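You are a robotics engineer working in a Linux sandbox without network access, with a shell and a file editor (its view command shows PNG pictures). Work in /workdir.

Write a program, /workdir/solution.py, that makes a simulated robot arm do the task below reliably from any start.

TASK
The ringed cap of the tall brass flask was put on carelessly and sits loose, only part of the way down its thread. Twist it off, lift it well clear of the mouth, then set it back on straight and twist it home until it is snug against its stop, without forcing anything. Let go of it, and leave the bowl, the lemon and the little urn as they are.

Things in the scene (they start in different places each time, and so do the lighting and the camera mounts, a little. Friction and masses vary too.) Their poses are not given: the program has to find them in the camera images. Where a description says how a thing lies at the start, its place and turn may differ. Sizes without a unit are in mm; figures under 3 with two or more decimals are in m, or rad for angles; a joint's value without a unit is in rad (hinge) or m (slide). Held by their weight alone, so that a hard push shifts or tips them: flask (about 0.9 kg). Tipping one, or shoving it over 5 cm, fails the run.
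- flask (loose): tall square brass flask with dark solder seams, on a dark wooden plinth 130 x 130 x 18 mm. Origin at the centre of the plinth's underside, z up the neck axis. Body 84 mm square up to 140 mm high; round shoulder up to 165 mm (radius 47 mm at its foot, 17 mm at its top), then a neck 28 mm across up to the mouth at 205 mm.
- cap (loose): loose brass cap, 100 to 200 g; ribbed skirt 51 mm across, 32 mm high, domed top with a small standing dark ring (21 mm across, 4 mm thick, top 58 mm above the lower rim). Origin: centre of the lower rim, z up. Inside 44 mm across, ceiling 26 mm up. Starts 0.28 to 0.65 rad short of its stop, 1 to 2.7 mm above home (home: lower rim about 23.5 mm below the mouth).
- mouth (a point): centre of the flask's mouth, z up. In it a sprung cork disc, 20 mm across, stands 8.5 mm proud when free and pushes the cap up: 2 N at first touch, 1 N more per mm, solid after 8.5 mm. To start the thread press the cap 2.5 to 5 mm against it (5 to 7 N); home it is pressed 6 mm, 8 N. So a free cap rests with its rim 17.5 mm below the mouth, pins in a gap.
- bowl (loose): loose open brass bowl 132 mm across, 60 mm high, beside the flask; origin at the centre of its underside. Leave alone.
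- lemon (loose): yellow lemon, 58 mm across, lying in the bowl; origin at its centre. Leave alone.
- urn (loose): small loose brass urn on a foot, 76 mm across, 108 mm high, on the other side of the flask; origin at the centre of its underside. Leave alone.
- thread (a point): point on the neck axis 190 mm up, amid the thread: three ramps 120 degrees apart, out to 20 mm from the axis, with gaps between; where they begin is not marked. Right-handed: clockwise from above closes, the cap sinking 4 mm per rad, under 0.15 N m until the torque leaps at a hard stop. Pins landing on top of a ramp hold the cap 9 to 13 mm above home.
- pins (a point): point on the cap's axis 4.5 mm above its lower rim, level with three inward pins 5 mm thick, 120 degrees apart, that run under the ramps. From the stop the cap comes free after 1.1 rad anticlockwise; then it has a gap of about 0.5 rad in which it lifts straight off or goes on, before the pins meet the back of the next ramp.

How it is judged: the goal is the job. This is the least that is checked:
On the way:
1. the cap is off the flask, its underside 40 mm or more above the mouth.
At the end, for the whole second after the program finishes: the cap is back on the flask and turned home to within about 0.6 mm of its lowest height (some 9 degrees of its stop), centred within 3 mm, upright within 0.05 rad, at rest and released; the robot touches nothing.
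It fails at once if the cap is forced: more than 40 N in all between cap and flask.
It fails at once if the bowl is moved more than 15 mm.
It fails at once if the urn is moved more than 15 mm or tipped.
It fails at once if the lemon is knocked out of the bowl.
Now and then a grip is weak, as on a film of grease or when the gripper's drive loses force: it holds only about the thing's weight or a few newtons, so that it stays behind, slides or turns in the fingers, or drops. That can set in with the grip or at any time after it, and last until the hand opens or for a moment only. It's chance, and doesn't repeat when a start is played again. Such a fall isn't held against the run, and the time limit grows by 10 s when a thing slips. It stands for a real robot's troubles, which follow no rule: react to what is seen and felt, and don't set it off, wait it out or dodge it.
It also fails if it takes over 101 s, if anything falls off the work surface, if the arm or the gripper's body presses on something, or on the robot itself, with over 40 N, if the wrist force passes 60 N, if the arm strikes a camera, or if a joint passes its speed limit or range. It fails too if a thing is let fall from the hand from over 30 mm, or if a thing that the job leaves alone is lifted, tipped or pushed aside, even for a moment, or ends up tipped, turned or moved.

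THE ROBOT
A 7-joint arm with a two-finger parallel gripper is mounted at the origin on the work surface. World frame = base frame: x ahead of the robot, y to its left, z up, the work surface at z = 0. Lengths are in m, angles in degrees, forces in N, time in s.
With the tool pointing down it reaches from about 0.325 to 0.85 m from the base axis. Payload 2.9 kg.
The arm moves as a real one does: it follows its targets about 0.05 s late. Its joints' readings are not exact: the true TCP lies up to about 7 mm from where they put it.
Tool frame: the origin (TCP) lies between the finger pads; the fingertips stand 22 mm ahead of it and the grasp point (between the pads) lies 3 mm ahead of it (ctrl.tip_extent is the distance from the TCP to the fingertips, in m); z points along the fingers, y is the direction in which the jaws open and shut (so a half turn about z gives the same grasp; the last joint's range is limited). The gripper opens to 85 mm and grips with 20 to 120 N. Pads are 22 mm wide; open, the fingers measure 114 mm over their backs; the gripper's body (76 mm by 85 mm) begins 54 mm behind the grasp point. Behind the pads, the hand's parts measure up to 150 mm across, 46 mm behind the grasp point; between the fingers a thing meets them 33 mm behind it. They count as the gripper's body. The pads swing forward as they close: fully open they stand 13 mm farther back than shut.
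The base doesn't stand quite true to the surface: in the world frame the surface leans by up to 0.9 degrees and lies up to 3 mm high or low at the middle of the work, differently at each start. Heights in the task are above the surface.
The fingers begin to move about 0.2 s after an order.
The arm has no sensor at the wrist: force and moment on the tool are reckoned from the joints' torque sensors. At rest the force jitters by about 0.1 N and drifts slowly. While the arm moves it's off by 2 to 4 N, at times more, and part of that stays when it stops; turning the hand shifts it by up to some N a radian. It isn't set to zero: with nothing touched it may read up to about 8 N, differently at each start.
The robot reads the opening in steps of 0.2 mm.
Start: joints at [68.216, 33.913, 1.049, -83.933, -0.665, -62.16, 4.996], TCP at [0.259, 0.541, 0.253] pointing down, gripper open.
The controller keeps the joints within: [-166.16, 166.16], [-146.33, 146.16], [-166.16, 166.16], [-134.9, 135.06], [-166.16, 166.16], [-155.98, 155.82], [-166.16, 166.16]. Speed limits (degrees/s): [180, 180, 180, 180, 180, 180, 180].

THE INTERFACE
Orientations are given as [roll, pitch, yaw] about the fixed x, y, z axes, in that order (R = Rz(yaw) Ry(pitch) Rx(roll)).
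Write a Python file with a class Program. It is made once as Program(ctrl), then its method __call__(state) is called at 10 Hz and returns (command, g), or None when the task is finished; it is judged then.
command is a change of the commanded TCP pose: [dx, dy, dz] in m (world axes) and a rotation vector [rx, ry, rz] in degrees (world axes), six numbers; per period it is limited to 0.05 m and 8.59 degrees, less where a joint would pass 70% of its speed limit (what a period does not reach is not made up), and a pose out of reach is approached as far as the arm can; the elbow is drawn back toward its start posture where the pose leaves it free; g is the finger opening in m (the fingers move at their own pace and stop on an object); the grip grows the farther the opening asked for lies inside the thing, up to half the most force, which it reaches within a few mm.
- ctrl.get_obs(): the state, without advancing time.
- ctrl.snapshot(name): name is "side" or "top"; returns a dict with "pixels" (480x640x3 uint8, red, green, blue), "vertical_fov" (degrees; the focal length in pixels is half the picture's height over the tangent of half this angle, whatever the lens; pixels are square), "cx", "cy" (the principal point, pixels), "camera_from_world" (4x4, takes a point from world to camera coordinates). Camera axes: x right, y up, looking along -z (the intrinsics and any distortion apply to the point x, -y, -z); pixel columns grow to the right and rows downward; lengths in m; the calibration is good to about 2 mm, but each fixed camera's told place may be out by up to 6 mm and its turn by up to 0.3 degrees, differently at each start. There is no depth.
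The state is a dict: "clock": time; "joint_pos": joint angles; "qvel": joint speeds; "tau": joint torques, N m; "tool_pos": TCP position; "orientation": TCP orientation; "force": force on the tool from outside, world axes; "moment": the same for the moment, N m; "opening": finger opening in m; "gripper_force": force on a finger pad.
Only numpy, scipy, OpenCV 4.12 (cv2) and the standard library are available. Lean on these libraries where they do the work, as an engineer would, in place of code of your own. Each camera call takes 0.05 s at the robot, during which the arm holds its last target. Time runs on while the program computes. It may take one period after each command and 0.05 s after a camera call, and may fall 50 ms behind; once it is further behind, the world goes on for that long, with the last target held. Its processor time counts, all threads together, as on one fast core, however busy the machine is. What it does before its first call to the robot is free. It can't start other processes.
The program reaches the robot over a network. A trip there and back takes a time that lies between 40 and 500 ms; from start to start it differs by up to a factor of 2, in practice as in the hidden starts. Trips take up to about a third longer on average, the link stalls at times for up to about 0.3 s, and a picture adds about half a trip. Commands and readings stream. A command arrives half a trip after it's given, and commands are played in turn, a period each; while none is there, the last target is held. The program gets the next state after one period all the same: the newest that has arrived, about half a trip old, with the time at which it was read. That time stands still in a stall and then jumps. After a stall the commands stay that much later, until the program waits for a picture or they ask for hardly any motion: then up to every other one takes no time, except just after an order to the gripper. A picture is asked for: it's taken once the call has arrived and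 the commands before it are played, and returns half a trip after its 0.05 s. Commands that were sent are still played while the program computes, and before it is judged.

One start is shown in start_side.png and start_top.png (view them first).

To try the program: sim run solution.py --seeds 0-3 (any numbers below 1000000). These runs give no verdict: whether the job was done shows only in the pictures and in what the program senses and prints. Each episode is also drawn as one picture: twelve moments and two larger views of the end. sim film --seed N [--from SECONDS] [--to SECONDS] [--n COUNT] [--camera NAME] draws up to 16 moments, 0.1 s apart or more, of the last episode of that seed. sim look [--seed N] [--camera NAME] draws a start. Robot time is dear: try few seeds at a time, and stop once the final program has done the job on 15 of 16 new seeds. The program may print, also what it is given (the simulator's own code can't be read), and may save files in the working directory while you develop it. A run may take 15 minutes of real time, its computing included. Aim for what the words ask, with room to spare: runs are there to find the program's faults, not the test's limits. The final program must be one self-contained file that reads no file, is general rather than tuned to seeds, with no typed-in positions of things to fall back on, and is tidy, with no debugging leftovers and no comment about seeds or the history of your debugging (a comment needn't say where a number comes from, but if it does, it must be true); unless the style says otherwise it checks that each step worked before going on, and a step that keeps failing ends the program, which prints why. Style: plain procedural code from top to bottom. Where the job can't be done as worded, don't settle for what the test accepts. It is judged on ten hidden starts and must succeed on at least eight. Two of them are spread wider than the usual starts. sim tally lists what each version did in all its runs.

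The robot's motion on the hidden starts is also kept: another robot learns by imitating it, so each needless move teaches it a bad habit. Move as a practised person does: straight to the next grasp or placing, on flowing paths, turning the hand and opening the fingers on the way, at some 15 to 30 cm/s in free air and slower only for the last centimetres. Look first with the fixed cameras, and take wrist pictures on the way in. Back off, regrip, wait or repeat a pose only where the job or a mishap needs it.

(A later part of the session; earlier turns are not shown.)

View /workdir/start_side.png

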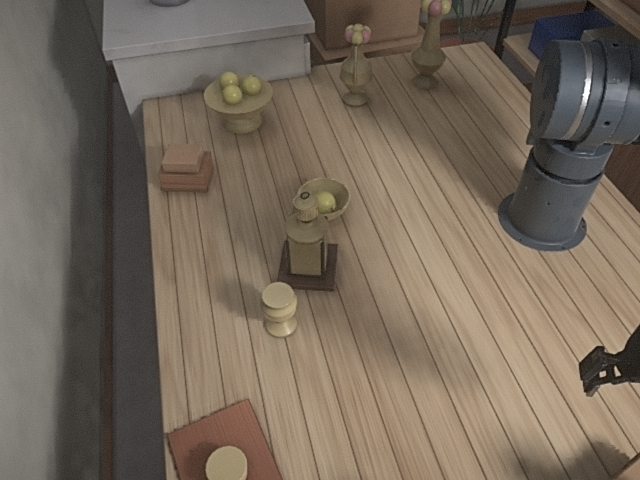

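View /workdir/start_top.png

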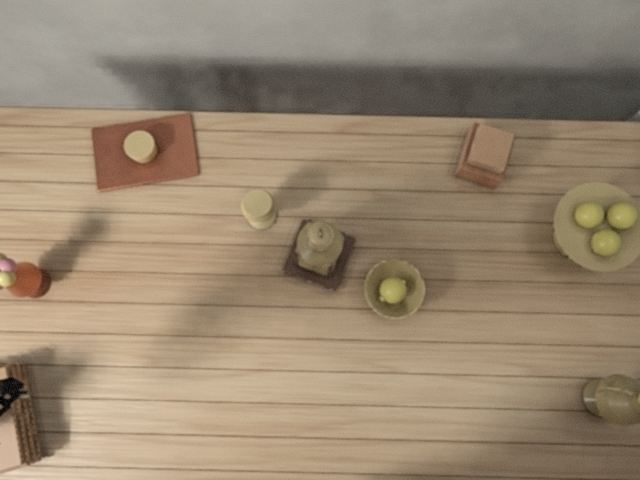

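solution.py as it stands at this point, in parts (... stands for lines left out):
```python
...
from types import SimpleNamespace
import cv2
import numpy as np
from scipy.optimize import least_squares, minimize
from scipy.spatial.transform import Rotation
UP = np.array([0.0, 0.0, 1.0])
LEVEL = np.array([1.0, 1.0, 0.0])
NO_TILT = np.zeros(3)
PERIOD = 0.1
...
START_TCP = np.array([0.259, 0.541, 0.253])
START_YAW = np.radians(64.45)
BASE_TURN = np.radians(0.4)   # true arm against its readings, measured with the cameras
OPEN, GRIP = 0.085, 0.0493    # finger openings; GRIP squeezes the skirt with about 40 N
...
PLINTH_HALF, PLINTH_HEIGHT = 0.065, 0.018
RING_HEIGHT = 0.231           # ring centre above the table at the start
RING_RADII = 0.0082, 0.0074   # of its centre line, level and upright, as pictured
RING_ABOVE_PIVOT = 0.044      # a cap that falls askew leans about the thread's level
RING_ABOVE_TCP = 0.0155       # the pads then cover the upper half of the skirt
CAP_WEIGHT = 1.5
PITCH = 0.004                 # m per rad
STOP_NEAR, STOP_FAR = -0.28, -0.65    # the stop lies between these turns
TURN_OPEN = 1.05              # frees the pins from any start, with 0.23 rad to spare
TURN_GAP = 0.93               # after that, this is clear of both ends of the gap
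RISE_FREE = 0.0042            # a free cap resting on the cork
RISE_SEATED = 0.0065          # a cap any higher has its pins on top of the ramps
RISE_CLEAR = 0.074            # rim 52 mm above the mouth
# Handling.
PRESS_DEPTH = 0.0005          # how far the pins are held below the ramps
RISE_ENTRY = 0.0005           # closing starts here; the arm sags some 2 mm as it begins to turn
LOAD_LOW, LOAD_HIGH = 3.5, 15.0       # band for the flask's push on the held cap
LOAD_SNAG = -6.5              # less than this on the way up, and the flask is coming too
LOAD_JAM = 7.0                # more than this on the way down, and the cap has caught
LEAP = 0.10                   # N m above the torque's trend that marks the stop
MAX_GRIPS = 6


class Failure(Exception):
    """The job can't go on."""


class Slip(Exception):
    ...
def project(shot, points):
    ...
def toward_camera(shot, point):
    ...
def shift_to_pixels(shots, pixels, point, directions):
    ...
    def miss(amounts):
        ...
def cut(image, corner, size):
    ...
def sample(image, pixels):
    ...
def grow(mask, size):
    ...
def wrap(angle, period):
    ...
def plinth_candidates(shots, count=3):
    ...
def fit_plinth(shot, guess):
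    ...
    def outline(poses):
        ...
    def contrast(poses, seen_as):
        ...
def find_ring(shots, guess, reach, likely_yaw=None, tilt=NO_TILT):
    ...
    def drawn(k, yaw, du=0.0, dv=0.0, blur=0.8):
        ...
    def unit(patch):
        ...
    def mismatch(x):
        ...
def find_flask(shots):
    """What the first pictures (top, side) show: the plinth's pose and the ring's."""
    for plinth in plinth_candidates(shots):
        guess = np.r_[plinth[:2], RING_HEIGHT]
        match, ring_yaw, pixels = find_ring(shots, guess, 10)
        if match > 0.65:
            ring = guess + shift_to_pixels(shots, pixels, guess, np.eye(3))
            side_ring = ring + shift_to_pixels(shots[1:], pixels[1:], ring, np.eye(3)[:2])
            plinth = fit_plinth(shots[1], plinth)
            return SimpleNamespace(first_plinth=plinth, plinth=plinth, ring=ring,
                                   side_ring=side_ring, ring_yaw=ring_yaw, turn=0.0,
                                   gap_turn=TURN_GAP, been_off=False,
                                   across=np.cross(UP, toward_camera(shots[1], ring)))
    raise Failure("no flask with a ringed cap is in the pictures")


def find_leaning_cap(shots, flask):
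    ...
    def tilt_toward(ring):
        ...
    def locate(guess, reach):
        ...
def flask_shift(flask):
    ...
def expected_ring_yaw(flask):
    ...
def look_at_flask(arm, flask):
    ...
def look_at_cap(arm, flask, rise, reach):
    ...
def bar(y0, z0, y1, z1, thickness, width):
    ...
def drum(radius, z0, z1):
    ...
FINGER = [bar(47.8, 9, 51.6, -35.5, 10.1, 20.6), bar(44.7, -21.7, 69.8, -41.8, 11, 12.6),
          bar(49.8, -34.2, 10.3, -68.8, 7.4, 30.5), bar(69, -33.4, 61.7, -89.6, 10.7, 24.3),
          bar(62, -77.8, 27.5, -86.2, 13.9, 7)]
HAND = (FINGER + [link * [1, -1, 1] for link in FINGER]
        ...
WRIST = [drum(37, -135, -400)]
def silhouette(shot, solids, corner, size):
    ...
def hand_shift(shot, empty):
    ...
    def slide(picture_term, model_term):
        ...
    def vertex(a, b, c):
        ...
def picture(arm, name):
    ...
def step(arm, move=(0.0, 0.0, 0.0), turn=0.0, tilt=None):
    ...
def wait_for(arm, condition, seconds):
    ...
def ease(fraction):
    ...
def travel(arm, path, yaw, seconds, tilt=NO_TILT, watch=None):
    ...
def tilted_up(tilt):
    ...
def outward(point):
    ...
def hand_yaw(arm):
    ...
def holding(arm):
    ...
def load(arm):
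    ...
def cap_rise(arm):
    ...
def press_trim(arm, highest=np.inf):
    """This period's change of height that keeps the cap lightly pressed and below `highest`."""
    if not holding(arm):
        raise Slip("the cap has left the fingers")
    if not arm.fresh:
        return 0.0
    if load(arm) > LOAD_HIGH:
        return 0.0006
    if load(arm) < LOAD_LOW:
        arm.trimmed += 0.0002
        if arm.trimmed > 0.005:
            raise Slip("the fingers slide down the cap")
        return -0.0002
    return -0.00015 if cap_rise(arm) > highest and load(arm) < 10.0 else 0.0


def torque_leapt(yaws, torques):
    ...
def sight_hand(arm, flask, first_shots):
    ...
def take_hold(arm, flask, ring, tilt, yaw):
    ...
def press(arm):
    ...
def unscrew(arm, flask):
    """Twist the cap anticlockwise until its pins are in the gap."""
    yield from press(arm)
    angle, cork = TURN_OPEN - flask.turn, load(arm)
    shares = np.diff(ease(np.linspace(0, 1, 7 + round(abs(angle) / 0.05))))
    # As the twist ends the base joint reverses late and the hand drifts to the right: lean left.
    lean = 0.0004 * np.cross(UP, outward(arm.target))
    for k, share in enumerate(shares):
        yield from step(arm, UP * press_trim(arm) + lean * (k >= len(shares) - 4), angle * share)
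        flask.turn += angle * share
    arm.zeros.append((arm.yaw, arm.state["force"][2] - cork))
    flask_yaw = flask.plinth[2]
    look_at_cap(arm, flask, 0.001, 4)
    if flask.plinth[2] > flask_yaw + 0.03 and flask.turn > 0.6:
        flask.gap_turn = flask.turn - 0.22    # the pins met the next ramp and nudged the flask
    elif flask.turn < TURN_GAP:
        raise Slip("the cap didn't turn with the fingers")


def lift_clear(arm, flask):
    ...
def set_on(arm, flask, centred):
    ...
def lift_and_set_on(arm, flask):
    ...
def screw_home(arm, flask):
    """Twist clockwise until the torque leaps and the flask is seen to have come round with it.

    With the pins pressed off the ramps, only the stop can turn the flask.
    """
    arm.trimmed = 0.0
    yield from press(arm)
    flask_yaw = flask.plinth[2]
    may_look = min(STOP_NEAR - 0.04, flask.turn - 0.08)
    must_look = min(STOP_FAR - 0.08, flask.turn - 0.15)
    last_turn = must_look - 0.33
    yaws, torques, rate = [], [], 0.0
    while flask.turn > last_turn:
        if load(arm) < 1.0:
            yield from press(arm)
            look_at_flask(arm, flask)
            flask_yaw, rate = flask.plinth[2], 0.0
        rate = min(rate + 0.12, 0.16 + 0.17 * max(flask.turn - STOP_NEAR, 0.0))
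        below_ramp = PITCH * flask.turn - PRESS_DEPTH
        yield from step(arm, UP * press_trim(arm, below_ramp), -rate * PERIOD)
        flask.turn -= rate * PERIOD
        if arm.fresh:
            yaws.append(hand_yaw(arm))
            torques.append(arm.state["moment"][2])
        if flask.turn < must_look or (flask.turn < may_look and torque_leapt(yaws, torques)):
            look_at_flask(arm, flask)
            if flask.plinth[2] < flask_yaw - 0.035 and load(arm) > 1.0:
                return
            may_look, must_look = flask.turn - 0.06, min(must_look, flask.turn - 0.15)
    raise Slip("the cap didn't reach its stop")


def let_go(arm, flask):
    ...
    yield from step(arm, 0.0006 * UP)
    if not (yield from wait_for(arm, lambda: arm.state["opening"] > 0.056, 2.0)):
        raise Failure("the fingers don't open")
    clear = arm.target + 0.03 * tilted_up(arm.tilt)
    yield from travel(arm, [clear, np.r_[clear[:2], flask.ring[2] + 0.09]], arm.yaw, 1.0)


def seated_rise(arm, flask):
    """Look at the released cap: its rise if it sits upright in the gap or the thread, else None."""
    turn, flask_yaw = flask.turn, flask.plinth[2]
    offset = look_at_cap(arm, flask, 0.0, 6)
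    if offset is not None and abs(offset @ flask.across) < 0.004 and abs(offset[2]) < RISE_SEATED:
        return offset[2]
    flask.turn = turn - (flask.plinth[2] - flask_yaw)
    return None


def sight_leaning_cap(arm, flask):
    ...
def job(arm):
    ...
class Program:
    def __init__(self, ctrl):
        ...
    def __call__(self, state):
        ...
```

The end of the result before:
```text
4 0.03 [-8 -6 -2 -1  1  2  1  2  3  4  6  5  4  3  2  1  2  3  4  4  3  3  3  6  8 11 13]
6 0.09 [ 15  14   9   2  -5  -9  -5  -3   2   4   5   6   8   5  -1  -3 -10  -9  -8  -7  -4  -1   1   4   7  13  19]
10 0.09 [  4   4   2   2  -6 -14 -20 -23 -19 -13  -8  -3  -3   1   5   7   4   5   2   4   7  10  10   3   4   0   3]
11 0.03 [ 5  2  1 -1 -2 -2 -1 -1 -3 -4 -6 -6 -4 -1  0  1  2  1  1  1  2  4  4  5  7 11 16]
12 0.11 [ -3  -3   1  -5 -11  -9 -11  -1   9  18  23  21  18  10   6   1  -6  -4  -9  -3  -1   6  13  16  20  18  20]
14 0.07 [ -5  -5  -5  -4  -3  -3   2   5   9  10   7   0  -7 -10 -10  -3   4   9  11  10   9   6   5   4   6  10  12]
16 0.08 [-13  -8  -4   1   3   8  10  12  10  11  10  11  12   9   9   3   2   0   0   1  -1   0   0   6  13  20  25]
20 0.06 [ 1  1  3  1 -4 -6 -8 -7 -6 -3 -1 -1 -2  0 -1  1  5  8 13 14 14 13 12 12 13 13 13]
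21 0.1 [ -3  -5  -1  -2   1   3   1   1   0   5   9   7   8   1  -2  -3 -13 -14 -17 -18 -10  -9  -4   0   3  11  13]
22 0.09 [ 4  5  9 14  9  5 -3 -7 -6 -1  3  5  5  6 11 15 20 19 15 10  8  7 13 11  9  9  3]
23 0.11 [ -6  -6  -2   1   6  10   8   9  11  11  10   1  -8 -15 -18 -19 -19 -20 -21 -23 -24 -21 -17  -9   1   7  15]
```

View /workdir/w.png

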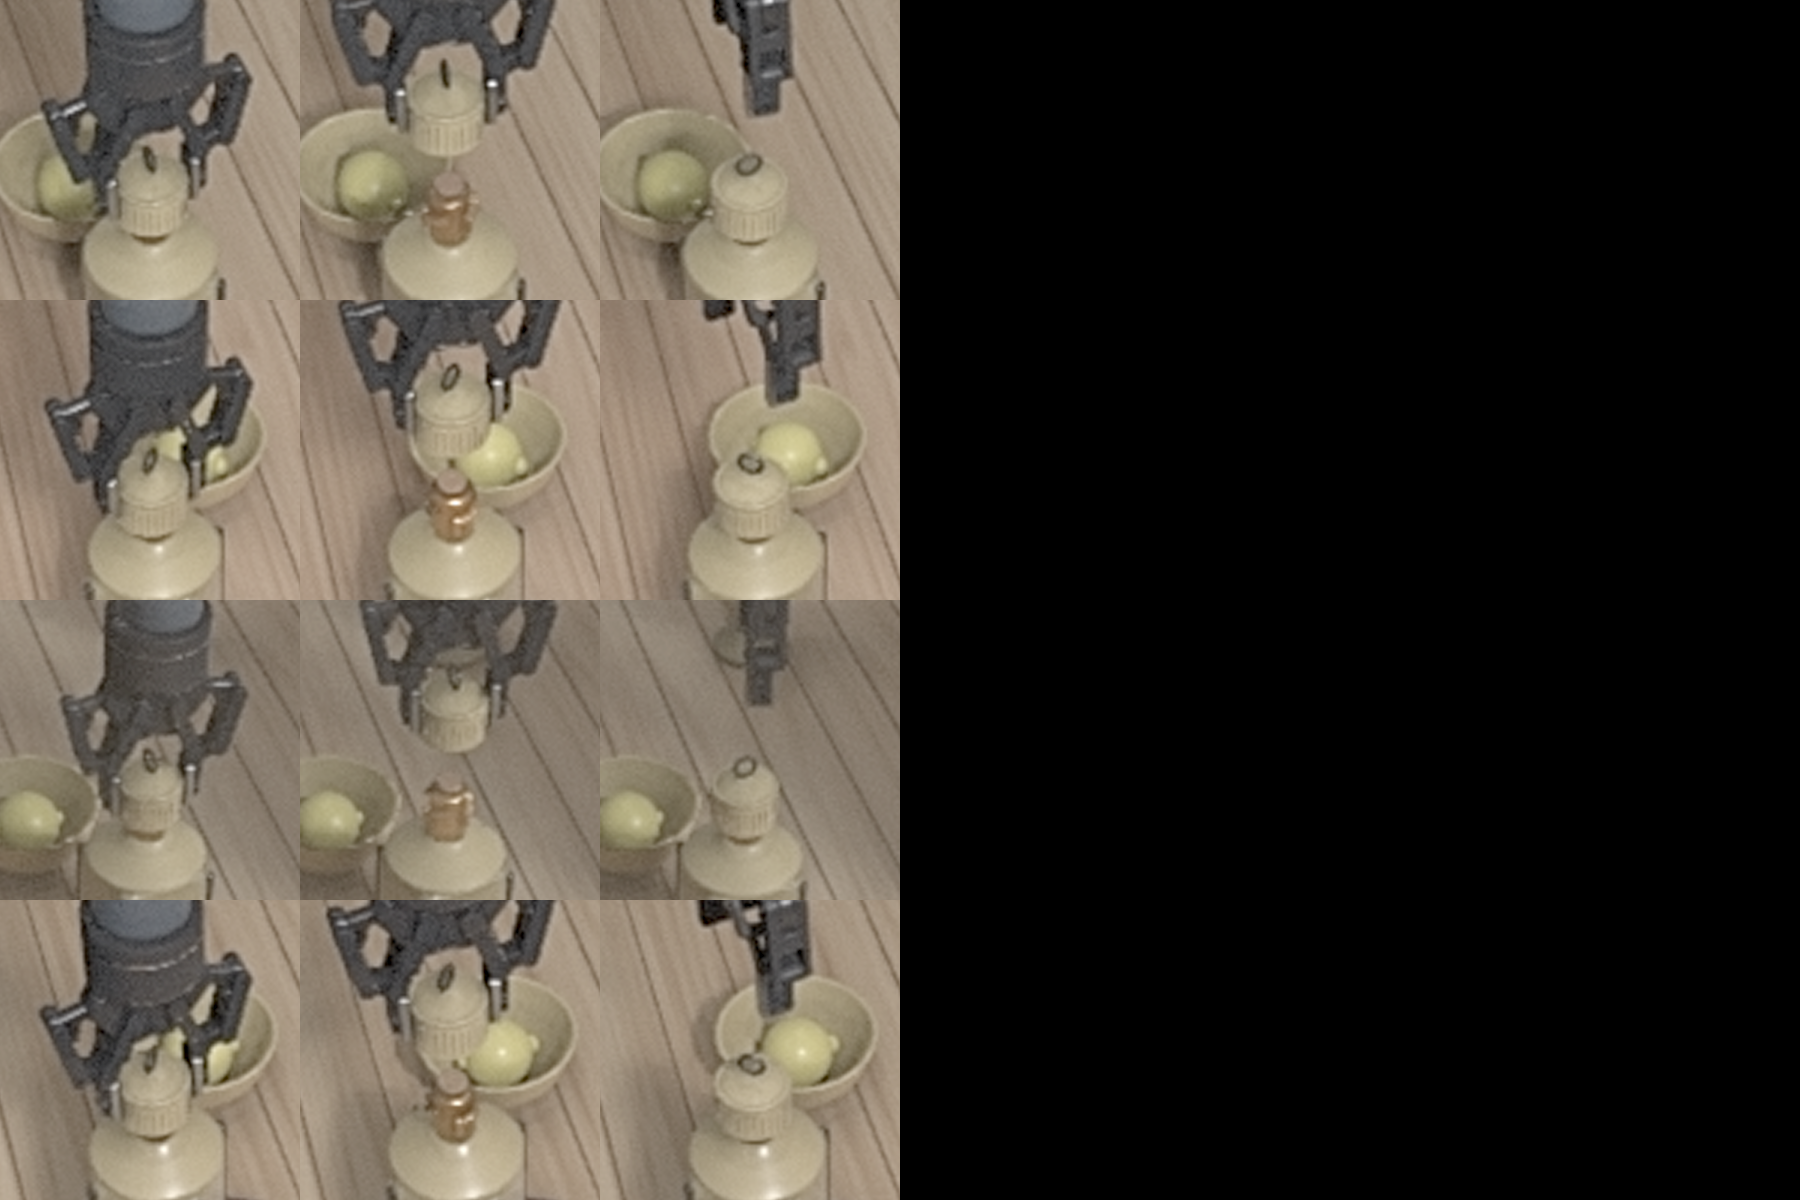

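```bash
cd /workdir; python3 - <<'E'
s=open('solution.py').read()
def rep(a,b):
    global s
    assert a in s,a
    s=s.replace(a,b)
def between(a,b,new):
    global s
    i=s.index(a);j=s.index(b,i);s=s[:i]+new+s[j:]
rep("    return -0.00015 if cap_rise(arm) > highest and load(arm) < 10.0 else 0.0\n",'''    following = arm.state["tool_pos"][2] - arm.target[2] < 0.0015
    return -0.00015 if cap_rise(arm) > highest and load(arm) < 10.0 and following else 0.0
''')
rep("flask_yaw - 0.035 and","flask_yaw - NUDGE and")
rep("flask_yaw + 0.03 and","flask_yaw + NUDGE and")
rep("MAX_GRIPS = 6","NUDGE = 0.04                  # the flask turning this far shows that the pins met an end\nMAX_GRIPS = 6")
between("def seated_rise(","class Program",'''def locate_cap(arm, flask):
    """Look at the released cap: its ring's place, its tilt, and whether it is seated on the neck."""
    turn, flask_yaw = flask.turn, flask.plinth[2]
    offset = look_at_cap(arm, flask, 0.0, 6)
    origin = flask.ring + flask_shift(flask)

    def in_place(offset):
        return np.linalg.norm(offset[:2]) < 0.004 and abs(offset[2]) < RISE_SEATED

    if offset is None or not in_place(offset):
        # One view can't tell height from lean: move out of the top camera's way.
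        flask.turn = turn - (flask.plinth[2] - flask_yaw)
        side = picture(arm, "side")
        yield from travel(arm, arm.target + [0.0, 0.18, 0.0], arm.yaw, 1.2)
        ring, tilt, ring_yaw = find_leaning_cap([picture(arm, "top"), side], flask)
        flask.turn += wrap(ring_yaw - expected_ring_yaw(flask), np.pi)
        offset = ring - origin
        if not in_place(offset):
            return ring, tilt, False
    flask.seen_rise = offset[2]
    return origin + min(PITCH * flask.turn, RISE_FREE) * UP, NO_TILT, True


def job(arm):
    arm.state = yield
    first_shots = [picture(arm, "top"), picture(arm, "side")]
    flask = find_flask(first_shots)
    yield from sight_hand(arm, flask, first_shots)

    # With this yaw at turn 0, the side camera sees the ring between the fingers in the gap.
    first_yaw = np.arctan2(-flask.across[0], flask.across[1]) - np.radians(42)

    ring, tilt, seated = flask.ring, NO_TILT, True
    for _ in range(MAX_GRIPS):
        met_stop = False
        try:
            yield from take_hold(arm, flask, ring, tilt, first_yaw + flask.turn)
            if seated and not flask.been_off and flask.turn < flask.gap_turn - 0.04:
                yield from unscrew(arm, flask)
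            if not (seated and flask.been_off):
                yield from lift_and_set_on(arm, flask)
            yield from screw_home(arm, flask)
            met_stop = True
        except Slip as slip:
            print(f"Taking the cap again: {slip}.")

        yield from let_go(arm, flask)
        ring, tilt, seated = yield from locate_cap(arm, flask)
        if met_stop and seated and flask.seen_rise < 0.002 and flask.turn < STOP_NEAR + 0.25:
            print("The cap is home.")
            return
        if seated and flask.been_off and flask.seen_rise > 0.002 and flask.turn < 0.0:
            flask.turn += 2 * np.pi / 3 * round((flask.gap_turn - flask.turn) / (2 * np.pi / 3))
    raise Failure(f"the cap isn't home after {MAX_GRIPS} grips")


''')
rep('''        if seated and flask.been_off and flask.seen_rise > 0.002 and flask.turn < 0.0:
            flask.turn += 2 * np.pi / 3 * round((flask.gap_turn - flask.turn) / (2 * np.pi / 3))
''','')
rep("gap_turn=TURN_GAP, been_off=False,","gap_turn=TURN_GAP, been_off=False, seen_rise=0.0,")
open('solution.py','w').write(s)
E
cat solution.py; awk 'length>105' solution.py
```

```text
"""Twist the cap off the brass flask, lift it clear, put it back and twist it home.

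The cap is located by its dark ring and the flask by its dark plinth. The hand is
located in the same two cameras, so that camera and arm errors cancel. While it
turns, the cap is kept pressed on the cork: that takes the pins off the ramps and
keeps the light flask on the table. Side pictures check each stage, and after a
slip the cap is let go, looked at and taken again.

Units are m, rad and N. "turn" is the cap's angle on the flask, anticlockwise from
where it was found; "rise" is its height above where it was found.
"""
from types import SimpleNamespace

import cv2
import numpy as np
from scipy.optimize import least_squares, minimize
from scipy.spatial.transform import Rotation

UP = np.array([0.0, 0.0, 1.0])
LEVEL = np.array([1.0, 1.0, 0.0])
NO_TILT = np.zeros(3)
PERIOD = 0.1

# The robot.
START_TCP = np.array([0.259, 0.541, 0.253])
START_YAW = np.radians(64.45)
BASE_TURN = np.radians(0.4)   # true arm against its readings, measured with the cameras
OPEN, GRIP = 0.085, 0.0493    # finger openings; GRIP squeezes the skirt with about 40 N

# The flask and its cap.
PLINTH_HALF, PLINTH_HEIGHT = 0.065, 0.018
RING_HEIGHT = 0.231           # ring centre above the table at the start
RING_RADII = 0.0082, 0.0074   # of its centre line, level and upright, as pictured
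RING_ABOVE_PIVOT = 0.044      # a cap that falls askew leans about the thread's level
RING_ABOVE_TCP = 0.0155       # the pads then cover the upper half of the skirt
CAP_WEIGHT = 1.5
PITCH = 0.004                 # m per rad
STOP_NEAR, STOP_FAR = -0.28, -0.65    # the stop lies between these turns
TURN_OPEN = 1.05              # frees the pins from any start, with 0.23 rad to spare
TURN_GAP = 0.93               # after that, this is clear of both ends of the gap
RISE_FREE = 0.0042            # a free cap resting on the cork
RISE_SEATED = 0.0065          # a cap any higher has its pins on top of the ramps
RISE_CLEAR = 0.074            # rim 52 mm above the mouth

# Handling.
PRESS_DEPTH = 0.0005          # how far the pins are held below the ramps
RISE_ENTRY = 0.0005           # closing starts here; the arm sags some 2 mm as it begins to turn
LOAD_LOW, LOAD_HIGH = 3.5, 15.0       # band for the flask's push on the held cap
LOAD_SNAG = -6.5              # less than this on the way up, and the flask is coming too
LOAD_JAM = 7.0                # more than this on the way down, and the cap has caught
LEAP = 0.10                   # N m above the torque's trend that marks the stop
NUDGE = 0.04                  # the flask turning this far shows that the pins met an end
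MAX_GRIPS = 6


class Failure(Exception):
    """The job can't go on."""


class Slip(Exception):
    """The cap didn't do what the hand did and has to be taken again."""


# ---------------------------------------------------------------- camera geometry

def project(shot, points):
    view = shot["camera_from_world"]
    q = np.asarray(points) @ view[:3, :3].T + view[:3, 3]
    focal = shot["pixels"].shape[0] / 2 / np.tan(np.radians(shot["vertical_fov"]) / 2)
    return np.stack([shot["cx"] - focal * q[..., 0] / q[..., 2],
                     shot["cy"] + focal * q[..., 1] / q[..., 2]], -1)


def toward_camera(shot, point):
    """Level unit vector from the point toward the camera."""
    level = (np.linalg.inv(shot["camera_from_world"])[:3, 3] - point) * LEVEL
    return level / np.linalg.norm(level)


def shift_to_pixels(shots, pixels, point, directions):
    """The shift of the point, within the given directions, that puts it on the pixels."""
    def miss(amounts):
        moved = point + amounts @ directions
        return np.concatenate([project(s, moved) - p for s, p in zip(shots, pixels)])
    return least_squares(miss, np.zeros(len(directions)), method="lm").x @ directions


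def cut(image, corner, size):
    centre = corner + (size - 1) / 2
    return cv2.getRectSubPix(image, (size, size), (float(centre[0]), float(centre[1])))


def sample(image, pixels):
    flat = pixels.reshape(-1, pixels.shape[-2], 2).astype(np.float32)
    values = cv2.remap(image, flat, None, cv2.INTER_LINEAR, borderMode=cv2.BORDER_REPLICATE)
    return values.reshape(pixels.shape[:-1])


def grow(mask, size):
    return cv2.dilate(mask, np.ones((size, size), np.uint8))


def wrap(angle, period):
    return (angle + period / 2) % period - period / 2


# ---------------------------------------------------------------- flask and cap in the pictures

def plinth_candidates(shots, count=3):
    """Likely plinth poses (x, y, yaw): dark square frames in a plan of the table."""
    cell, half = 0.004, 22
    xs, ys = np.arange(0.2, 0.96, cell), np.arange(-0.52, 0.52, cell)
    grid = np.stack(np.broadcast_arrays(xs[:, None], ys, PLINTH_HEIGHT), -1)
    plan = sum(sample(shot["log"], project(shot, grid)) for shot in shots)
    a, b = np.mgrid[-half:half + 1, -half:half + 1] * cell
    yaws = np.radians(np.arange(0, 90, 7.5))
    scores = []
    for yaw in yaws:
        c, s = np.cos(yaw), np.sin(yaw)
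        square = np.maximum(abs(a * c + b * s), abs(b * c - a * s))
        frame = np.clip(np.maximum(square - PLINTH_HALF, 0.042 - square) / cell + 0.5, 0, 1)
        scores.append(cv2.matchTemplate(plan, frame.astype(np.float32), cv2.TM_CCOEFF_NORMED))
    scores = np.array(scores)
    for _ in range(count):
        k, i, j = np.unravel_index(scores.argmax(), scores.shape)
        yield np.array([xs[i + half], ys[j + half], yaws[k]])
        scores[:, max(i - 12, 0):i + 12, max(j - 12, 0):j + 12] = -1


def fit_plinth(shot, guess):
    """Plinth pose (x, y, yaw) near the guess, from its outline in the side picture."""
    facing = toward_camera(shot, np.r_[guess[:2], 0])
    across = np.cross(UP, facing)
    side = np.repeat(np.arange(4) * np.pi / 2, 24)
    along = np.tile(np.linspace(-0.06, 0.06, 24), 4)[:, None]

    def outline(poses):
        angle = poses[..., 2:] + side
        normal = np.stack([np.cos(angle), np.sin(angle), 0 * angle], -1)
        return PLINTH_HALF * normal + along * np.cross(UP, normal), normal

    def contrast(poses, seen_as):
        edge, normal = outline(seen_as)
        near = normal @ facing > 0
        visible = (edge @ facing > 0.02) | (abs(edge @ across) > 0.06)
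        edge, normal = outline(poses)
        edge = edge + poses[..., None, :] * LEVEL + PLINTH_HEIGHT * ~near[..., None] * UP
        outside, inside = (sample(shot["log"], project(shot, edge + d * normal))
                           for d in (0.002, -0.002))
        return (np.tanh(outside - inside) * visible).sum(-1) / visible.sum(-1)

    steps = np.mgrid[-3:4, -3:4, -10:10].reshape(3, -1).T
    poses = guess + steps * [0.004, 0.004, np.pi / 40]
    start = poses[contrast(poses, poses).argmax()]
    scale = np.array([0.002, 0.002, 0.03])
    fit = minimize(lambda x: -contrast(start + x * scale, start), np.zeros(3), method="Nelder-Mead",
                   options=dict(initial_simplex=np.eye(4, 3), xatol=0.03, fatol=1e-3))
    if -fit.fun < 0.1:
        raise Failure("the flask's plinth can't be seen where it stood")
    return start + fit.x * scale


def find_ring(shots, guess, reach, likely_yaw=None, tilt=NO_TILT):
    """The cap's ring within `reach` pixels of the guess: match, yaw, and its pixel per picture.

    One view tells the yaw only roughly, so `likely_yaw` stands unless another fits clearly better.
    """
    size, margin, fine = 15, 6, 3
    angles = np.linspace(0, 2 * np.pi, 28, endpoint=False)[:, None]
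    index = (np.arange(size * fine) + 0.5) / fine - 0.5
    corners = [np.round(project(shot, guess)) - size // 2 for shot in shots]
    leaning = Rotation.from_rotvec(tilt).as_matrix().T

    def drawn(k, yaw, du=0.0, dv=0.0, blur=0.8):
        loop = (RING_RADII[0] * np.cos(angles) * [np.cos(yaw), np.sin(yaw), 0]
                + RING_RADII[1] * np.sin(angles) * UP)
        u, v = (project(shots[k], guess + loop @ leaning) - corners[k] + [du, dv]).T[:, :, None, None]
        distance = np.sqrt(((index - u) ** 2 + (index[:, None] - v) ** 2).min(0))
        wire = 0.5 - 0.5 * np.tanh(4 * (distance - 0.7))
        return cv2.GaussianBlur(wire, (19, 19), fine * np.clip(blur, 0.3, 2.0))[1::fine, 1::fine]

    thin_dark = []
    for shot, corner in zip(shots, corners):
        patch = cut(shot["grey"], corner - reach - margin, size + 2 * (reach + margin))
        patch = cv2.GaussianBlur(patch, (0, 0), 0.5)
        kernel = cv2.getStructuringElement(cv2.MORPH_ELLIPSE, (9, 9))
        filled = np.maximum(cv2.morphologyEx(patch, cv2.MORPH_CLOSE, kernel), 1)
        thin_dark.append(((filled - patch) / (filled + 30))[margin:-margin, margin:-margin] ** 2)

    trials = []
    for yaw in np.radians(np.arange(0, 180, 10)):
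        peaks = [cv2.minMaxLoc(cv2.matchTemplate(dark, drawn(k, yaw).astype(np.float32),
                                                 cv2.TM_CCOEFF_NORMED))
                 for k, dark in enumerate(thin_dark)]
        likely = likely_yaw is not None and abs(wrap(yaw - likely_yaw, np.pi)) < 0.14
        trials.append((sum(p[1] for p in peaks) + 0.06 * likely, likely, yaw, [p[3] for p in peaks]))
    _, likely, yaw, spots = max(trials)

    def unit(patch):
        patch = patch.ravel() - patch.mean()
        return patch / (np.linalg.norm(patch) + 1e-9)

    def mismatch(x):
        return np.concatenate([
            unit(drawn(k, x[0], *x[1 + 3 * k:4 + 3 * k])) - unit(thin_dark[k][v:v + size, u:u + size])
            for k, (u, v) in enumerate(spots)])

    fit = least_squares(mismatch, np.r_[yaw, [0.0, 0.0, 0.8] * len(shots)], max_nfev=8)
    pixels = [project(shot, guess) + spots[k] - reach + fit.x[1 + 3 * k:3 + 3 * k]
              for k, shot in enumerate(shots)]
    return 1 - fit.cost / len(shots), likely_yaw if likely else fit.x[0], pixels


def find_flask(shots):
    """What the first pictures (top, side) show: the plinth's pose and the ring's."""
    for plinth in plinth_candidates(shots):
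        guess = np.r_[plinth[:2], RING_HEIGHT]
        match, ring_yaw, pixels = find_ring(shots, guess, 10)
        if match > 0.65:
            ring = guess + shift_to_pixels(shots, pixels, guess, np.eye(3))
            side_ring = ring + shift_to_pixels(shots[1:], pixels[1:], ring, np.eye(3)[:2])
            plinth = fit_plinth(shots[1], plinth)
            return SimpleNamespace(first_plinth=plinth, plinth=plinth, ring=ring,
                                   side_ring=side_ring, ring_yaw=ring_yaw, turn=0.0,
                                   gap_turn=TURN_GAP, been_off=False, seen_rise=0.0,
                                   across=np.cross(UP, toward_camera(shots[1], ring)))
    raise Failure("no flask with a ringed cap is in the pictures")


def find_leaning_cap(shots, flask):
    """A cap that isn't seated: its ring's place, its tilt (rotation vector) and the ring's yaw."""
    pivot = flask.ring + flask_shift(flask) - RING_ABOVE_PIVOT * UP

    def tilt_toward(ring):
        return Rotation.align_vectors([ring - pivot], [UP])[0].as_rotvec()

    def locate(guess, reach):
        match, yaw, pixels = find_ring(shots, guess, reach, tilt=tilt_toward(guess))
        ring = guess + shift_to_pixels(shots, pixels, guess, np.eye(3))
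        plausible = 0.038 < np.linalg.norm(ring - pivot) < 0.072
        return match * plausible, ring, yaw

    guesses = [pivot + 0.055 * np.array([np.sin(lean) * np.cos(a), np.sin(lean) * np.sin(a), np.cos(lean)])
               for lean, count in ((0.2, 4), (0.6, 10))
               for a in np.linspace(0, 2 * np.pi, count, endpoint=False)]
    _, rough, _ = max((locate(guess, 7) for guess in guesses), key=lambda found: found[0])
    match, ring, yaw = locate(rough, 3)
    if match < 0.7:
        raise Failure("the cap is no longer on the flask")
    return ring, tilt_toward(ring), yaw


def flask_shift(flask):
    return (flask.plinth - flask.first_plinth) * LEVEL


def expected_ring_yaw(flask):
    return flask.ring_yaw + flask.plinth[2] - flask.first_plinth[2] + flask.turn


def look_at_flask(arm, flask):
    """Take a side picture and update the flask's pose; the cap's turn is relative to it."""
    shot = picture(arm, "side")
    plinth = fit_plinth(shot, flask.plinth)
    flask.turn -= plinth[2] - flask.plinth[2]
    flask.plinth = plinth
    return shot


def look_at_cap(arm, flask, rise, reach):
    """Take a side picture and update the flask's pose and the cap's turn.

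    Returns the ring's offset, across the view and upward, from where `rise` would put
    it on the flask's axis; None if the ring isn't there.
    """
    shot = look_at_flask(arm, flask)
    expected = flask.side_ring + flask_shift(flask) + rise * UP
    expected_yaw = expected_ring_yaw(flask)
    match, ring_yaw, pixels = find_ring([shot], expected, reach, expected_yaw)
    if match < 0.65:
        return None
    if match > 0.8:
        flask.turn += wrap(ring_yaw - expected_yaw, np.pi)
    return shift_to_pixels([shot], pixels, expected, np.array([flask.across, UP]))


# ---------------------------------------------------------------- the hand in the pictures

def bar(y0, z0, y1, z1, thickness, width):
    ends = np.array([[y0, z0], [y1, z1]], float)
    dy, dz = (ends[1] - ends[0]) / np.linalg.norm(ends[1] - ends[0]) * thickness / 2
    return np.array([[x, y - s * dz, z + s * dy] for x in (-width / 2, width / 2)
                     for y, z in ends for s in (-1, 1)]) / 1000


def drum(radius, z0, z1):
    return np.array([[radius * np.cos(a), radius * np.sin(a), z] for z in (z0, z1)
                     for a in np.linspace(0, 2 * np.pi, 24, endpoint=False)]) / 1000


# The open hand as convex solids in the tool frame, in mm, fitted to pictures of it.
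FINGER = [bar(47.8, 9, 51.6, -35.5, 10.1, 20.6), bar(44.7, -21.7, 69.8, -41.8, 11, 12.6),
          bar(49.8, -34.2, 10.3, -68.8, 7.4, 30.5), bar(69, -33.4, 61.7, -89.6, 10.7, 24.3),
          bar(62, -77.8, 27.5, -86.2, 13.9, 7)]
HAND = (FINGER + [link * [1, -1, 1] for link in FINGER]
        + [bar(0, -47.8, 0, -93.6, 76.1, 19), drum(29, -89, -100), drum(37, -103, -151)])
WRIST = [drum(37, -135, -400)]


def silhouette(shot, solids, corner, size):
    fine = 6
    state = shot["state"]
    turn = Rotation.from_euler("xyz", state["orientation"], degrees=True)
    canvas = np.zeros((size * fine, size * fine), np.uint8)
    for solid in solids:
        pixels = (project(shot, turn.apply(solid) + state["tool_pos"]) - corner + 0.5) * fine - 0.5
        cv2.fillConvexPoly(canvas, cv2.convexHull(np.round(pixels * 16).astype(np.int32)), 255, shift=4)
    cover = cv2.resize(canvas, (size, size), interpolation=cv2.INTER_AREA).astype(np.float32) / 255
    return cv2.GaussianBlur(cover, (0, 0), 0.7)


def hand_shift(shot, empty):
    """Pixels by which the open hand lies off its reported pose; `empty` is the view without it."""
    size, reach = 140, 13
    corner = np.round(project(shot, shot["state"]["tool_pos"] + 0.05 * UP)) - size // 2
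    image, behind = cut(shot["grey"], corner, size), cut(empty["grey"], corner, size) + 1
< truncated lines 327-380 >
...on)


def travel(arm, path, yaw, seconds, tilt=NO_TILT, watch=None):
    """Follow a polyline smoothly; False if `watch` cut it short.

    The hand turns and takes on a tilt early on the way, and sheds a tilt late.
    """
    path = np.vstack([arm.target, path])
    distance = np.r_[0, np.cumsum(np.linalg.norm(np.diff(path, axis=0), axis=1) + 1e-9)]
    first_yaw, first_tilt = arm.yaw, arm.tilt
    seconds = max(seconds, 2.5 * np.hypot(yaw - first_yaw, np.linalg.norm(tilt - first_tilt)))
    for time in np.linspace(0, 1, round(seconds / PERIOD) + 1)[1:]:
        point = [np.interp(ease(time) * distance[-1], distance, axis) for axis in path.T]
        early, late = ease(time / 0.6), ease((time - 0.4) / 0.6)
        yield from step(arm, point - arm.target, first_yaw + (yaw - first_yaw) * early - arm.yaw,
                        first_tilt + (tilt - first_tilt) * (early if tilt.any() else late))
        if watch and watch():
            return False
    return True


def tilted_up(tilt):
    return Rotation.from_rotvec(tilt).apply(UP)


def outward(point):
    """Level unit vector away from the robot's base."""
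    return point * LEVEL / np.linalg.norm(point[:2])


def hand_yaw(arm):
    return arm.yaw + wrap(np.radians(arm.state["orientation"][2]) - arm.yaw, 2 * np.pi)


def holding(arm):
    """Whether the cap is between the closed fingers, however weakly they hold it."""
    return arm.state["gripper_force"] > 0.3 or GRIP + 0.0006 < arm.state["opening"] < 0.053


def load(arm):
    """Upward push of the flask on the held cap. The sensor's zero moves with the hand's yaw."""
    yaws, zeros = zip(*sorted(arm.zeros))
    return arm.state["force"][2] - np.interp(hand_yaw(arm), yaws, zeros)


def cap_rise(arm):
    """The held cap's rise by the arm's readings."""
    return arm.state["tool_pos"][2] - arm.start_level


def press_trim(arm, highest=np.inf):
    """This period's change of height that keeps the cap lightly pressed and below `highest`."""
    if not holding(arm):
        raise Slip("the cap has left the fingers")
    if not arm.fresh:
        return 0.0
    if load(arm) > LOAD_HIGH:
        return 0.0006
    if load(arm) < LOAD_LOW:
        arm.trimmed += 0.0002
        if arm.trimmed > 0.005:
            raise Slip("the fingers slide down the cap")
        return -0.0002
    following = arm.state["tool_pos"][2] - arm.target[2] < 0.0015
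    return -0.00015 if cap_rise(arm) > highest and load(arm) < 10.0 and following else 0.0


def torque_leapt(yaws, torques):
    """Whether the last few twisting torques stand above the trend of those before them."""
    if len(yaws) < 10:
        return False
    yaws, torques = np.array(yaws) - yaws[-1], np.array(torques)
    old = (np.arange(len(yaws)) < len(yaws) - 6) & (abs(yaws) < 0.8)
    spread = yaws[old] - yaws[old].mean()
    slope = spread @ torques[old] / (spread @ spread + 0.02)
    excess = torques[-4:] - torques[old].mean() - slope * (yaws[-4:] - yaws[old].mean())
    return excess.mean() > LEAP and excess.min() > LEAP / 2


# ---------------------------------------------------------------- the stages of the job

def sight_hand(arm, flask, first_shots):
    """Stop on the way in, where both cameras see the fingers, and measure the arm's error."""
    x, y, z = flask.ring
    station = np.array([np.clip(x - 0.05, 0.45, 0.54), np.clip(y + 0.14, 0.19, 0.34), z + 0.06])
    seconds = 0.6 + np.linalg.norm(station - arm.target) / 0.28
    yield from travel(arm, station, np.radians(48), seconds)
    yield from step(arm)
    shots = [picture(arm, "top"), picture(arm, "side")]
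    middle = arm.state["tool_pos"] + 0.05 * UP
    pixels = [project(shot, middle) + hand_shift(shot, empty) for shot, empty in zip(shots, first_shots)]
    error = shift_to_pixels(shots, pixels, middle, np.eye(3))
    arm.error = error + BASE_TURN * np.cross(UP, flask.ring - middle)


def take_hold(arm, flask, ring, tilt, yaw):
    """Swing in over the cap, come down around it along its axis and grip."""
    axis = tilted_up(tilt)
    grasp = ring - arm.error - RING_ABOVE_TCP * axis
    # Ending slightly inward takes up the shoulder's friction in the direction of the twist.
    outside = grasp + 0.005 * outward(grasp)
    above = outside + 0.045 * axis
    bend = above + max(arm.target[2] - above[2], 0.0) * axis
    t = np.linspace(0, 1, 20)[:, None]
    path = np.vstack([(1 - t) ** 2 * arm.target + 2 * t * (1 - t) * bend + t ** 2 * above,
                      outside + 0.002 * axis, grasp])
    yield from travel(arm, path, yaw, 1.0 + np.linalg.norm(grasp - arm.target) / 0.2, tilt)
    yield from wait_for(arm, lambda: np.linalg.norm(arm.state["tool_pos"] - grasp) < 0.003, 1.0)

    arm.opening = GRIP
    unloaded = []
    for _ in range(20):
        if arm.state["opening"] > 0.065:
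            unloaded.append(arm.state["force"][2])
        yield from step(arm)
        if arm.state["gripper_force"] > 0.3 and arm.state["opening"] < 0.056:
            break
    else:
        raise Slip("the fingers didn't close on the cap")
    arm.zeros = [(arm.yaw, np.median(unloaded) - CAP_WEIGHT)]
    arm.trimmed = 0.0
    # The TCP that would hold the cap, in this grip, where it was first found.
    origin = flask.ring - arm.error - RING_ABOVE_TCP * UP + arm.state["tool_pos"] - grasp
    arm.over_axis, arm.start_level = origin * LEVEL, origin[2]


def press(arm):
    """Push the held cap down until the hand, not the ramps, bears the cork's force."""
    while load(arm) < LOAD_LOW:
        yield from step(arm, UP * press_trim(arm))


def unscrew(arm, flask):
    """Twist the cap anticlockwise until its pins are in the gap."""
    yield from press(arm)
    angle, cork = TURN_OPEN - flask.turn, load(arm)
    shares = np.diff(ease(np.linspace(0, 1, 7 + round(abs(angle) / 0.05))))
    # As the twist ends the base joint reverses late and the hand drifts to the right: lean left.
    lean = 0.0004 * np.cross(UP, outward(arm.target))
    for k, share in enumerate(shares):
        yield from step(arm, UP * press_trim(arm) + lean * (k >= len(shares) - 4), angle * share)
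        flask.turn += angle * share
    arm.zeros.append((arm.yaw, arm.state["force"][2] - cork))
    flask_yaw = flask.plinth[2]
    look_at_cap(arm, flask, 0.001, 4)
    if flask.plinth[2] > flask_yaw + NUDGE and flask.turn > 0.6:
        flask.gap_turn = flask.turn - 0.22    # the pins met the next ramp and nudged the flask
    elif flask.turn < TURN_GAP:
        raise Slip("the cap didn't turn with the fingers")


def lift_clear(arm, flask):
    """Raise the cap well above the mouth, facing the gap; return the TCP that centres it there."""
    low, tilt = arm.target, arm.tilt
    top = arm.over_axis + flask_shift(flask) + (arm.start_level + RISE_CLEAR) * UP
    yaw = arm.yaw + flask.gap_turn - flask.turn
    flask.turn = flask.gap_turn
    path = [low + 0.03 * tilted_up(tilt), top] if tilt.any() else top
    if not (yield from travel(arm, path, yaw, 1.3, watch=lambda: load(arm) < LOAD_SNAG)):
        yield from travel(arm, low, arm.yaw, 0.6 + (arm.target[2] - low[2]) / 0.03, tilt)
        flask.turn -= 0.2
        raise Slip("the pins are still under the ramps")
    yield from step(arm)
    offset = look_at_cap(arm, flask, RISE_CLEAR, 7) if holding(arm) else None
    if not holding(arm):
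        flask.turn = flask.gap_turn
        raise Slip("the cap didn't come up with the fingers")
    arm.zeros = arm.zeros[:1] + [(arm.yaw, arm.state["force"][2])]

    # Toward the camera, follow the flask's own shift; across its view, the ring shows the way.
    centred = arm.over_axis + flask_shift(flask)
    if offset is not None:
        miss = (arm.state["tool_pos"] - offset - centred) @ flask.across
        centred += np.clip(miss, -0.004, 0.004) * flask.across
        sag = cap_rise(arm) - RISE_CLEAR - offset[2]
        if abs(sag) > 0.004:
            arm.start_level += sag
    if not flask.been_off and cap_rise(arm) < RISE_CLEAR - 0.008:
        yield from travel(arm, centred + (arm.start_level + RISE_CLEAR) * UP, arm.yaw, 0.5)
    flask.been_off = True
    return centred


def set_on(arm, flask, centred):
    """Lower the cap over the neck onto the cork, by feel. Returns the rise at which it jams, if so."""
    yaw = arm.yaw + flask.gap_turn - flask.turn
    flask.turn = flask.gap_turn
    yield from travel(arm, centred + (arm.start_level + 0.026) * UP, yaw, 0.9)
    unloaded = []
    while True:
        rise = arm.target[2] - arm.start_level
        if not holding(arm):
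            raise Slip("the cap dropped from the fingers")
        if rise < RISE_ENTRY - 0.006:
            raise Slip("the cork can't be felt")
        if load(arm) > LOAD_JAM and cap_rise(arm) > RISE_FREE:
            jam = cap_rise(arm)
            yield from step(arm, 0.006 * UP)
            return jam
        if cap_rise(arm) <= RISE_FREE and load(arm) > (LOAD_LOW if rise < RISE_ENTRY else LOAD_LOW + 2.0):
            arm.start_level = arm.target[2] - RISE_ENTRY    # the cork is the better gauge
            return None
        if 0.016 < cap_rise(arm) < 0.028:
            unloaded.append(arm.state["force"][2])
            arm.zeros[1] = (arm.yaw, np.median(unloaded))
        speed = np.interp(rise, [0.013, 0.020, 0.026], [0.005, 0.010, 0.016])
        yield from step(arm, -UP * speed * PERIOD * arm.fresh)


def lift_and_set_on(arm, flask):
    """Take the cap off and put it back, with a second try if it jams."""
    centred = yield from lift_clear(arm, flask)
    jam = yield from set_on(arm, flask, centred)
    if jam is None:
        return
    print("The cap jammed on the neck; lifting it again.")
    level, gap_turn = arm.start_level, flask.gap_turn
    centred = yield from lift_clear(arm, flask)
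    if arm.start_level == level:
        # A high jam is on a ramp's leading end, a low one on the tail of the next ramp.
        flask.gap_turn += 0.15 if jam > 0.0093 else -0.15
    if (yield from set_on(arm, flask, centred)) is not None:
        flask.gap_turn = gap_turn
        raise Slip("the cap jammed twice")


def screw_home(arm, flask):
    """Twist clockwise until the torque leaps and the flask is seen to have come round with it.

    With the pins pressed off the ramps, only the stop can turn the flask.
    """
    arm.trimmed = 0.0
    yield from press(arm)
    flask_yaw = flask.plinth[2]
    may_look = min(STOP_NEAR - 0.04, flask.turn - 0.08)
    must_look = min(STOP_FAR - 0.08, flask.turn - 0.15)
    last_turn = must_look - 0.33
    yaws, torques, rate = [], [], 0.0
    while flask.turn > last_turn:
        if load(arm) < 1.0:
            yield from press(arm)
            look_at_flask(arm, flask)
            flask_yaw, rate = flask.plinth[2], 0.0
        rate = min(rate + 0.12, 0.16 + 0.17 * max(flask.turn - STOP_NEAR, 0.0))
        below_ramp = PITCH * flask.turn - PRESS_DEPTH
        yield from step(arm, UP * press_trim(arm, below_ramp), -rate * PERIOD)
        flask.turn -= rate * PERIOD
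        if arm.fresh:
            yaws.append(hand_yaw(arm))
            torques.append(arm.state["moment"][2])
        if flask.turn < must_look or (flask.turn < may_look and torque_leapt(yaws, torques)):
            look_at_flask(arm, flask)
            if flask.plinth[2] < flask_yaw - NUDGE and load(arm) > 1.0:
                return
            may_look, must_look = flask.turn - 0.06, min(must_look, flask.turn - 0.15)
    raise Slip("the cap didn't reach its stop")


def let_go(arm, flask):
    """Open the fingers and rise out of the side camera's way."""
    arm.opening = OPEN
    yield from step(arm, 0.0006 * UP)
    if not (yield from wait_for(arm, lambda: arm.state["opening"] > 0.056, 2.0)):
        raise Failure("the fingers don't open")
    clear = arm.target + 0.03 * tilted_up(arm.tilt)
    yield from travel(arm, [clear, np.r_[clear[:2], flask.ring[2] + 0.09]], arm.yaw, 1.0)


def locate_cap(arm, flask):
    """Look at the released cap: its ring's place, its tilt, and whether it is seated on the neck."""
    turn, flask_yaw = flask.turn, flask.plinth[2]
    offset = look_at_cap(arm, flask, 0.0, 6)
    origin = flask.ring + flask_shift(flask)

    def in_place(offset):
        return np.linalg.norm(offset[:2]) < 0.004 and abs(offset[2]) < RISE_SEATED

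    if offset is None or not in_place(offset):
        # One view can't tell height from lean: move out of the top camera's way.
        flask.turn = turn - (flask.plinth[2] - flask_yaw)
        side = picture(arm, "side")
        yield from travel(arm, arm.target + [0.0, 0.18, 0.0], arm.yaw, 1.2)
        ring, tilt, ring_yaw = find_leaning_cap([picture(arm, "top"), side], flask)
        flask.turn += wrap(ring_yaw - expected_ring_yaw(flask), np.pi)
        offset = ring - origin
        if not in_place(offset):
            return ring, tilt, False
    flask.seen_rise = offset[2]
    return origin + min(PITCH * flask.turn, RISE_FREE) * UP, NO_TILT, True


def job(arm):
    arm.state = yield
    first_shots = [picture(arm, "top"), picture(arm, "side")]
    flask = find_flask(first_shots)
    yield from sight_hand(arm, flask, first_shots)

    # With this yaw at turn 0, the side camera sees the ring between the fingers in the gap.
    first_yaw = np.arctan2(-flask.across[0], flask.across[1]) - np.radians(42)

    ring, tilt, seated = flask.ring, NO_TILT, True
    for _ in range(MAX_GRIPS):
        met_stop = False
        try:
            yield from take_hold(arm, flask, ring, tilt, first_yaw + flask.turn)
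            if seated and not flask.been_off and flask.turn < flask.gap_turn - 0.04:
                yield from unscrew(arm, flask)
            if not (seated and flask.been_off):
                yield from lift_and_set_on(arm, flask)
            yield from screw_home(arm, flask)
            met_stop = True
        except Slip as slip:
            print(f"Taking the cap again: {slip}.")

        yield from let_go(arm, flask)
        ring, tilt, seated = yield from locate_cap(arm, flask)
        if met_stop and seated and flask.seen_rise < 0.002 and flask.turn < STOP_NEAR + 0.25:
            print("The cap is home.")
            return
    raise Failure(f"the cap isn't home after {MAX_GRIPS} grips")


class Program:
    def __init__(self, ctrl):
        arm = SimpleNamespace(ctrl=ctrl, target=START_TCP, yaw=START_YAW, tilt=NO_TILT, opening=OPEN)
        self.steps = job(arm)
        next(self.steps)

    def __call__(self, state):
        try:
            return self.steps.send(state)
        except StopIteration:
            return None
        except Failure as failure:
            print(f"Stopped: {failure}.")
            return None
    guesses = [pivot + 0.055 * np.array([np.sin(lean) * np.cos(a), np.sin(lean) * np.sin(a), np.cos(lean)])
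    rotation = Rotation.from_rotvec(tilt) * Rotation.from_rotvec(turn * UP) * Rotation.from_rotvec(-arm.tilt)
        if cap_rise(arm) <= RISE_FREE and load(arm) > (LOAD_LOW if rise < RISE_ENTRY else LOAD_LOW + 2.0):
```

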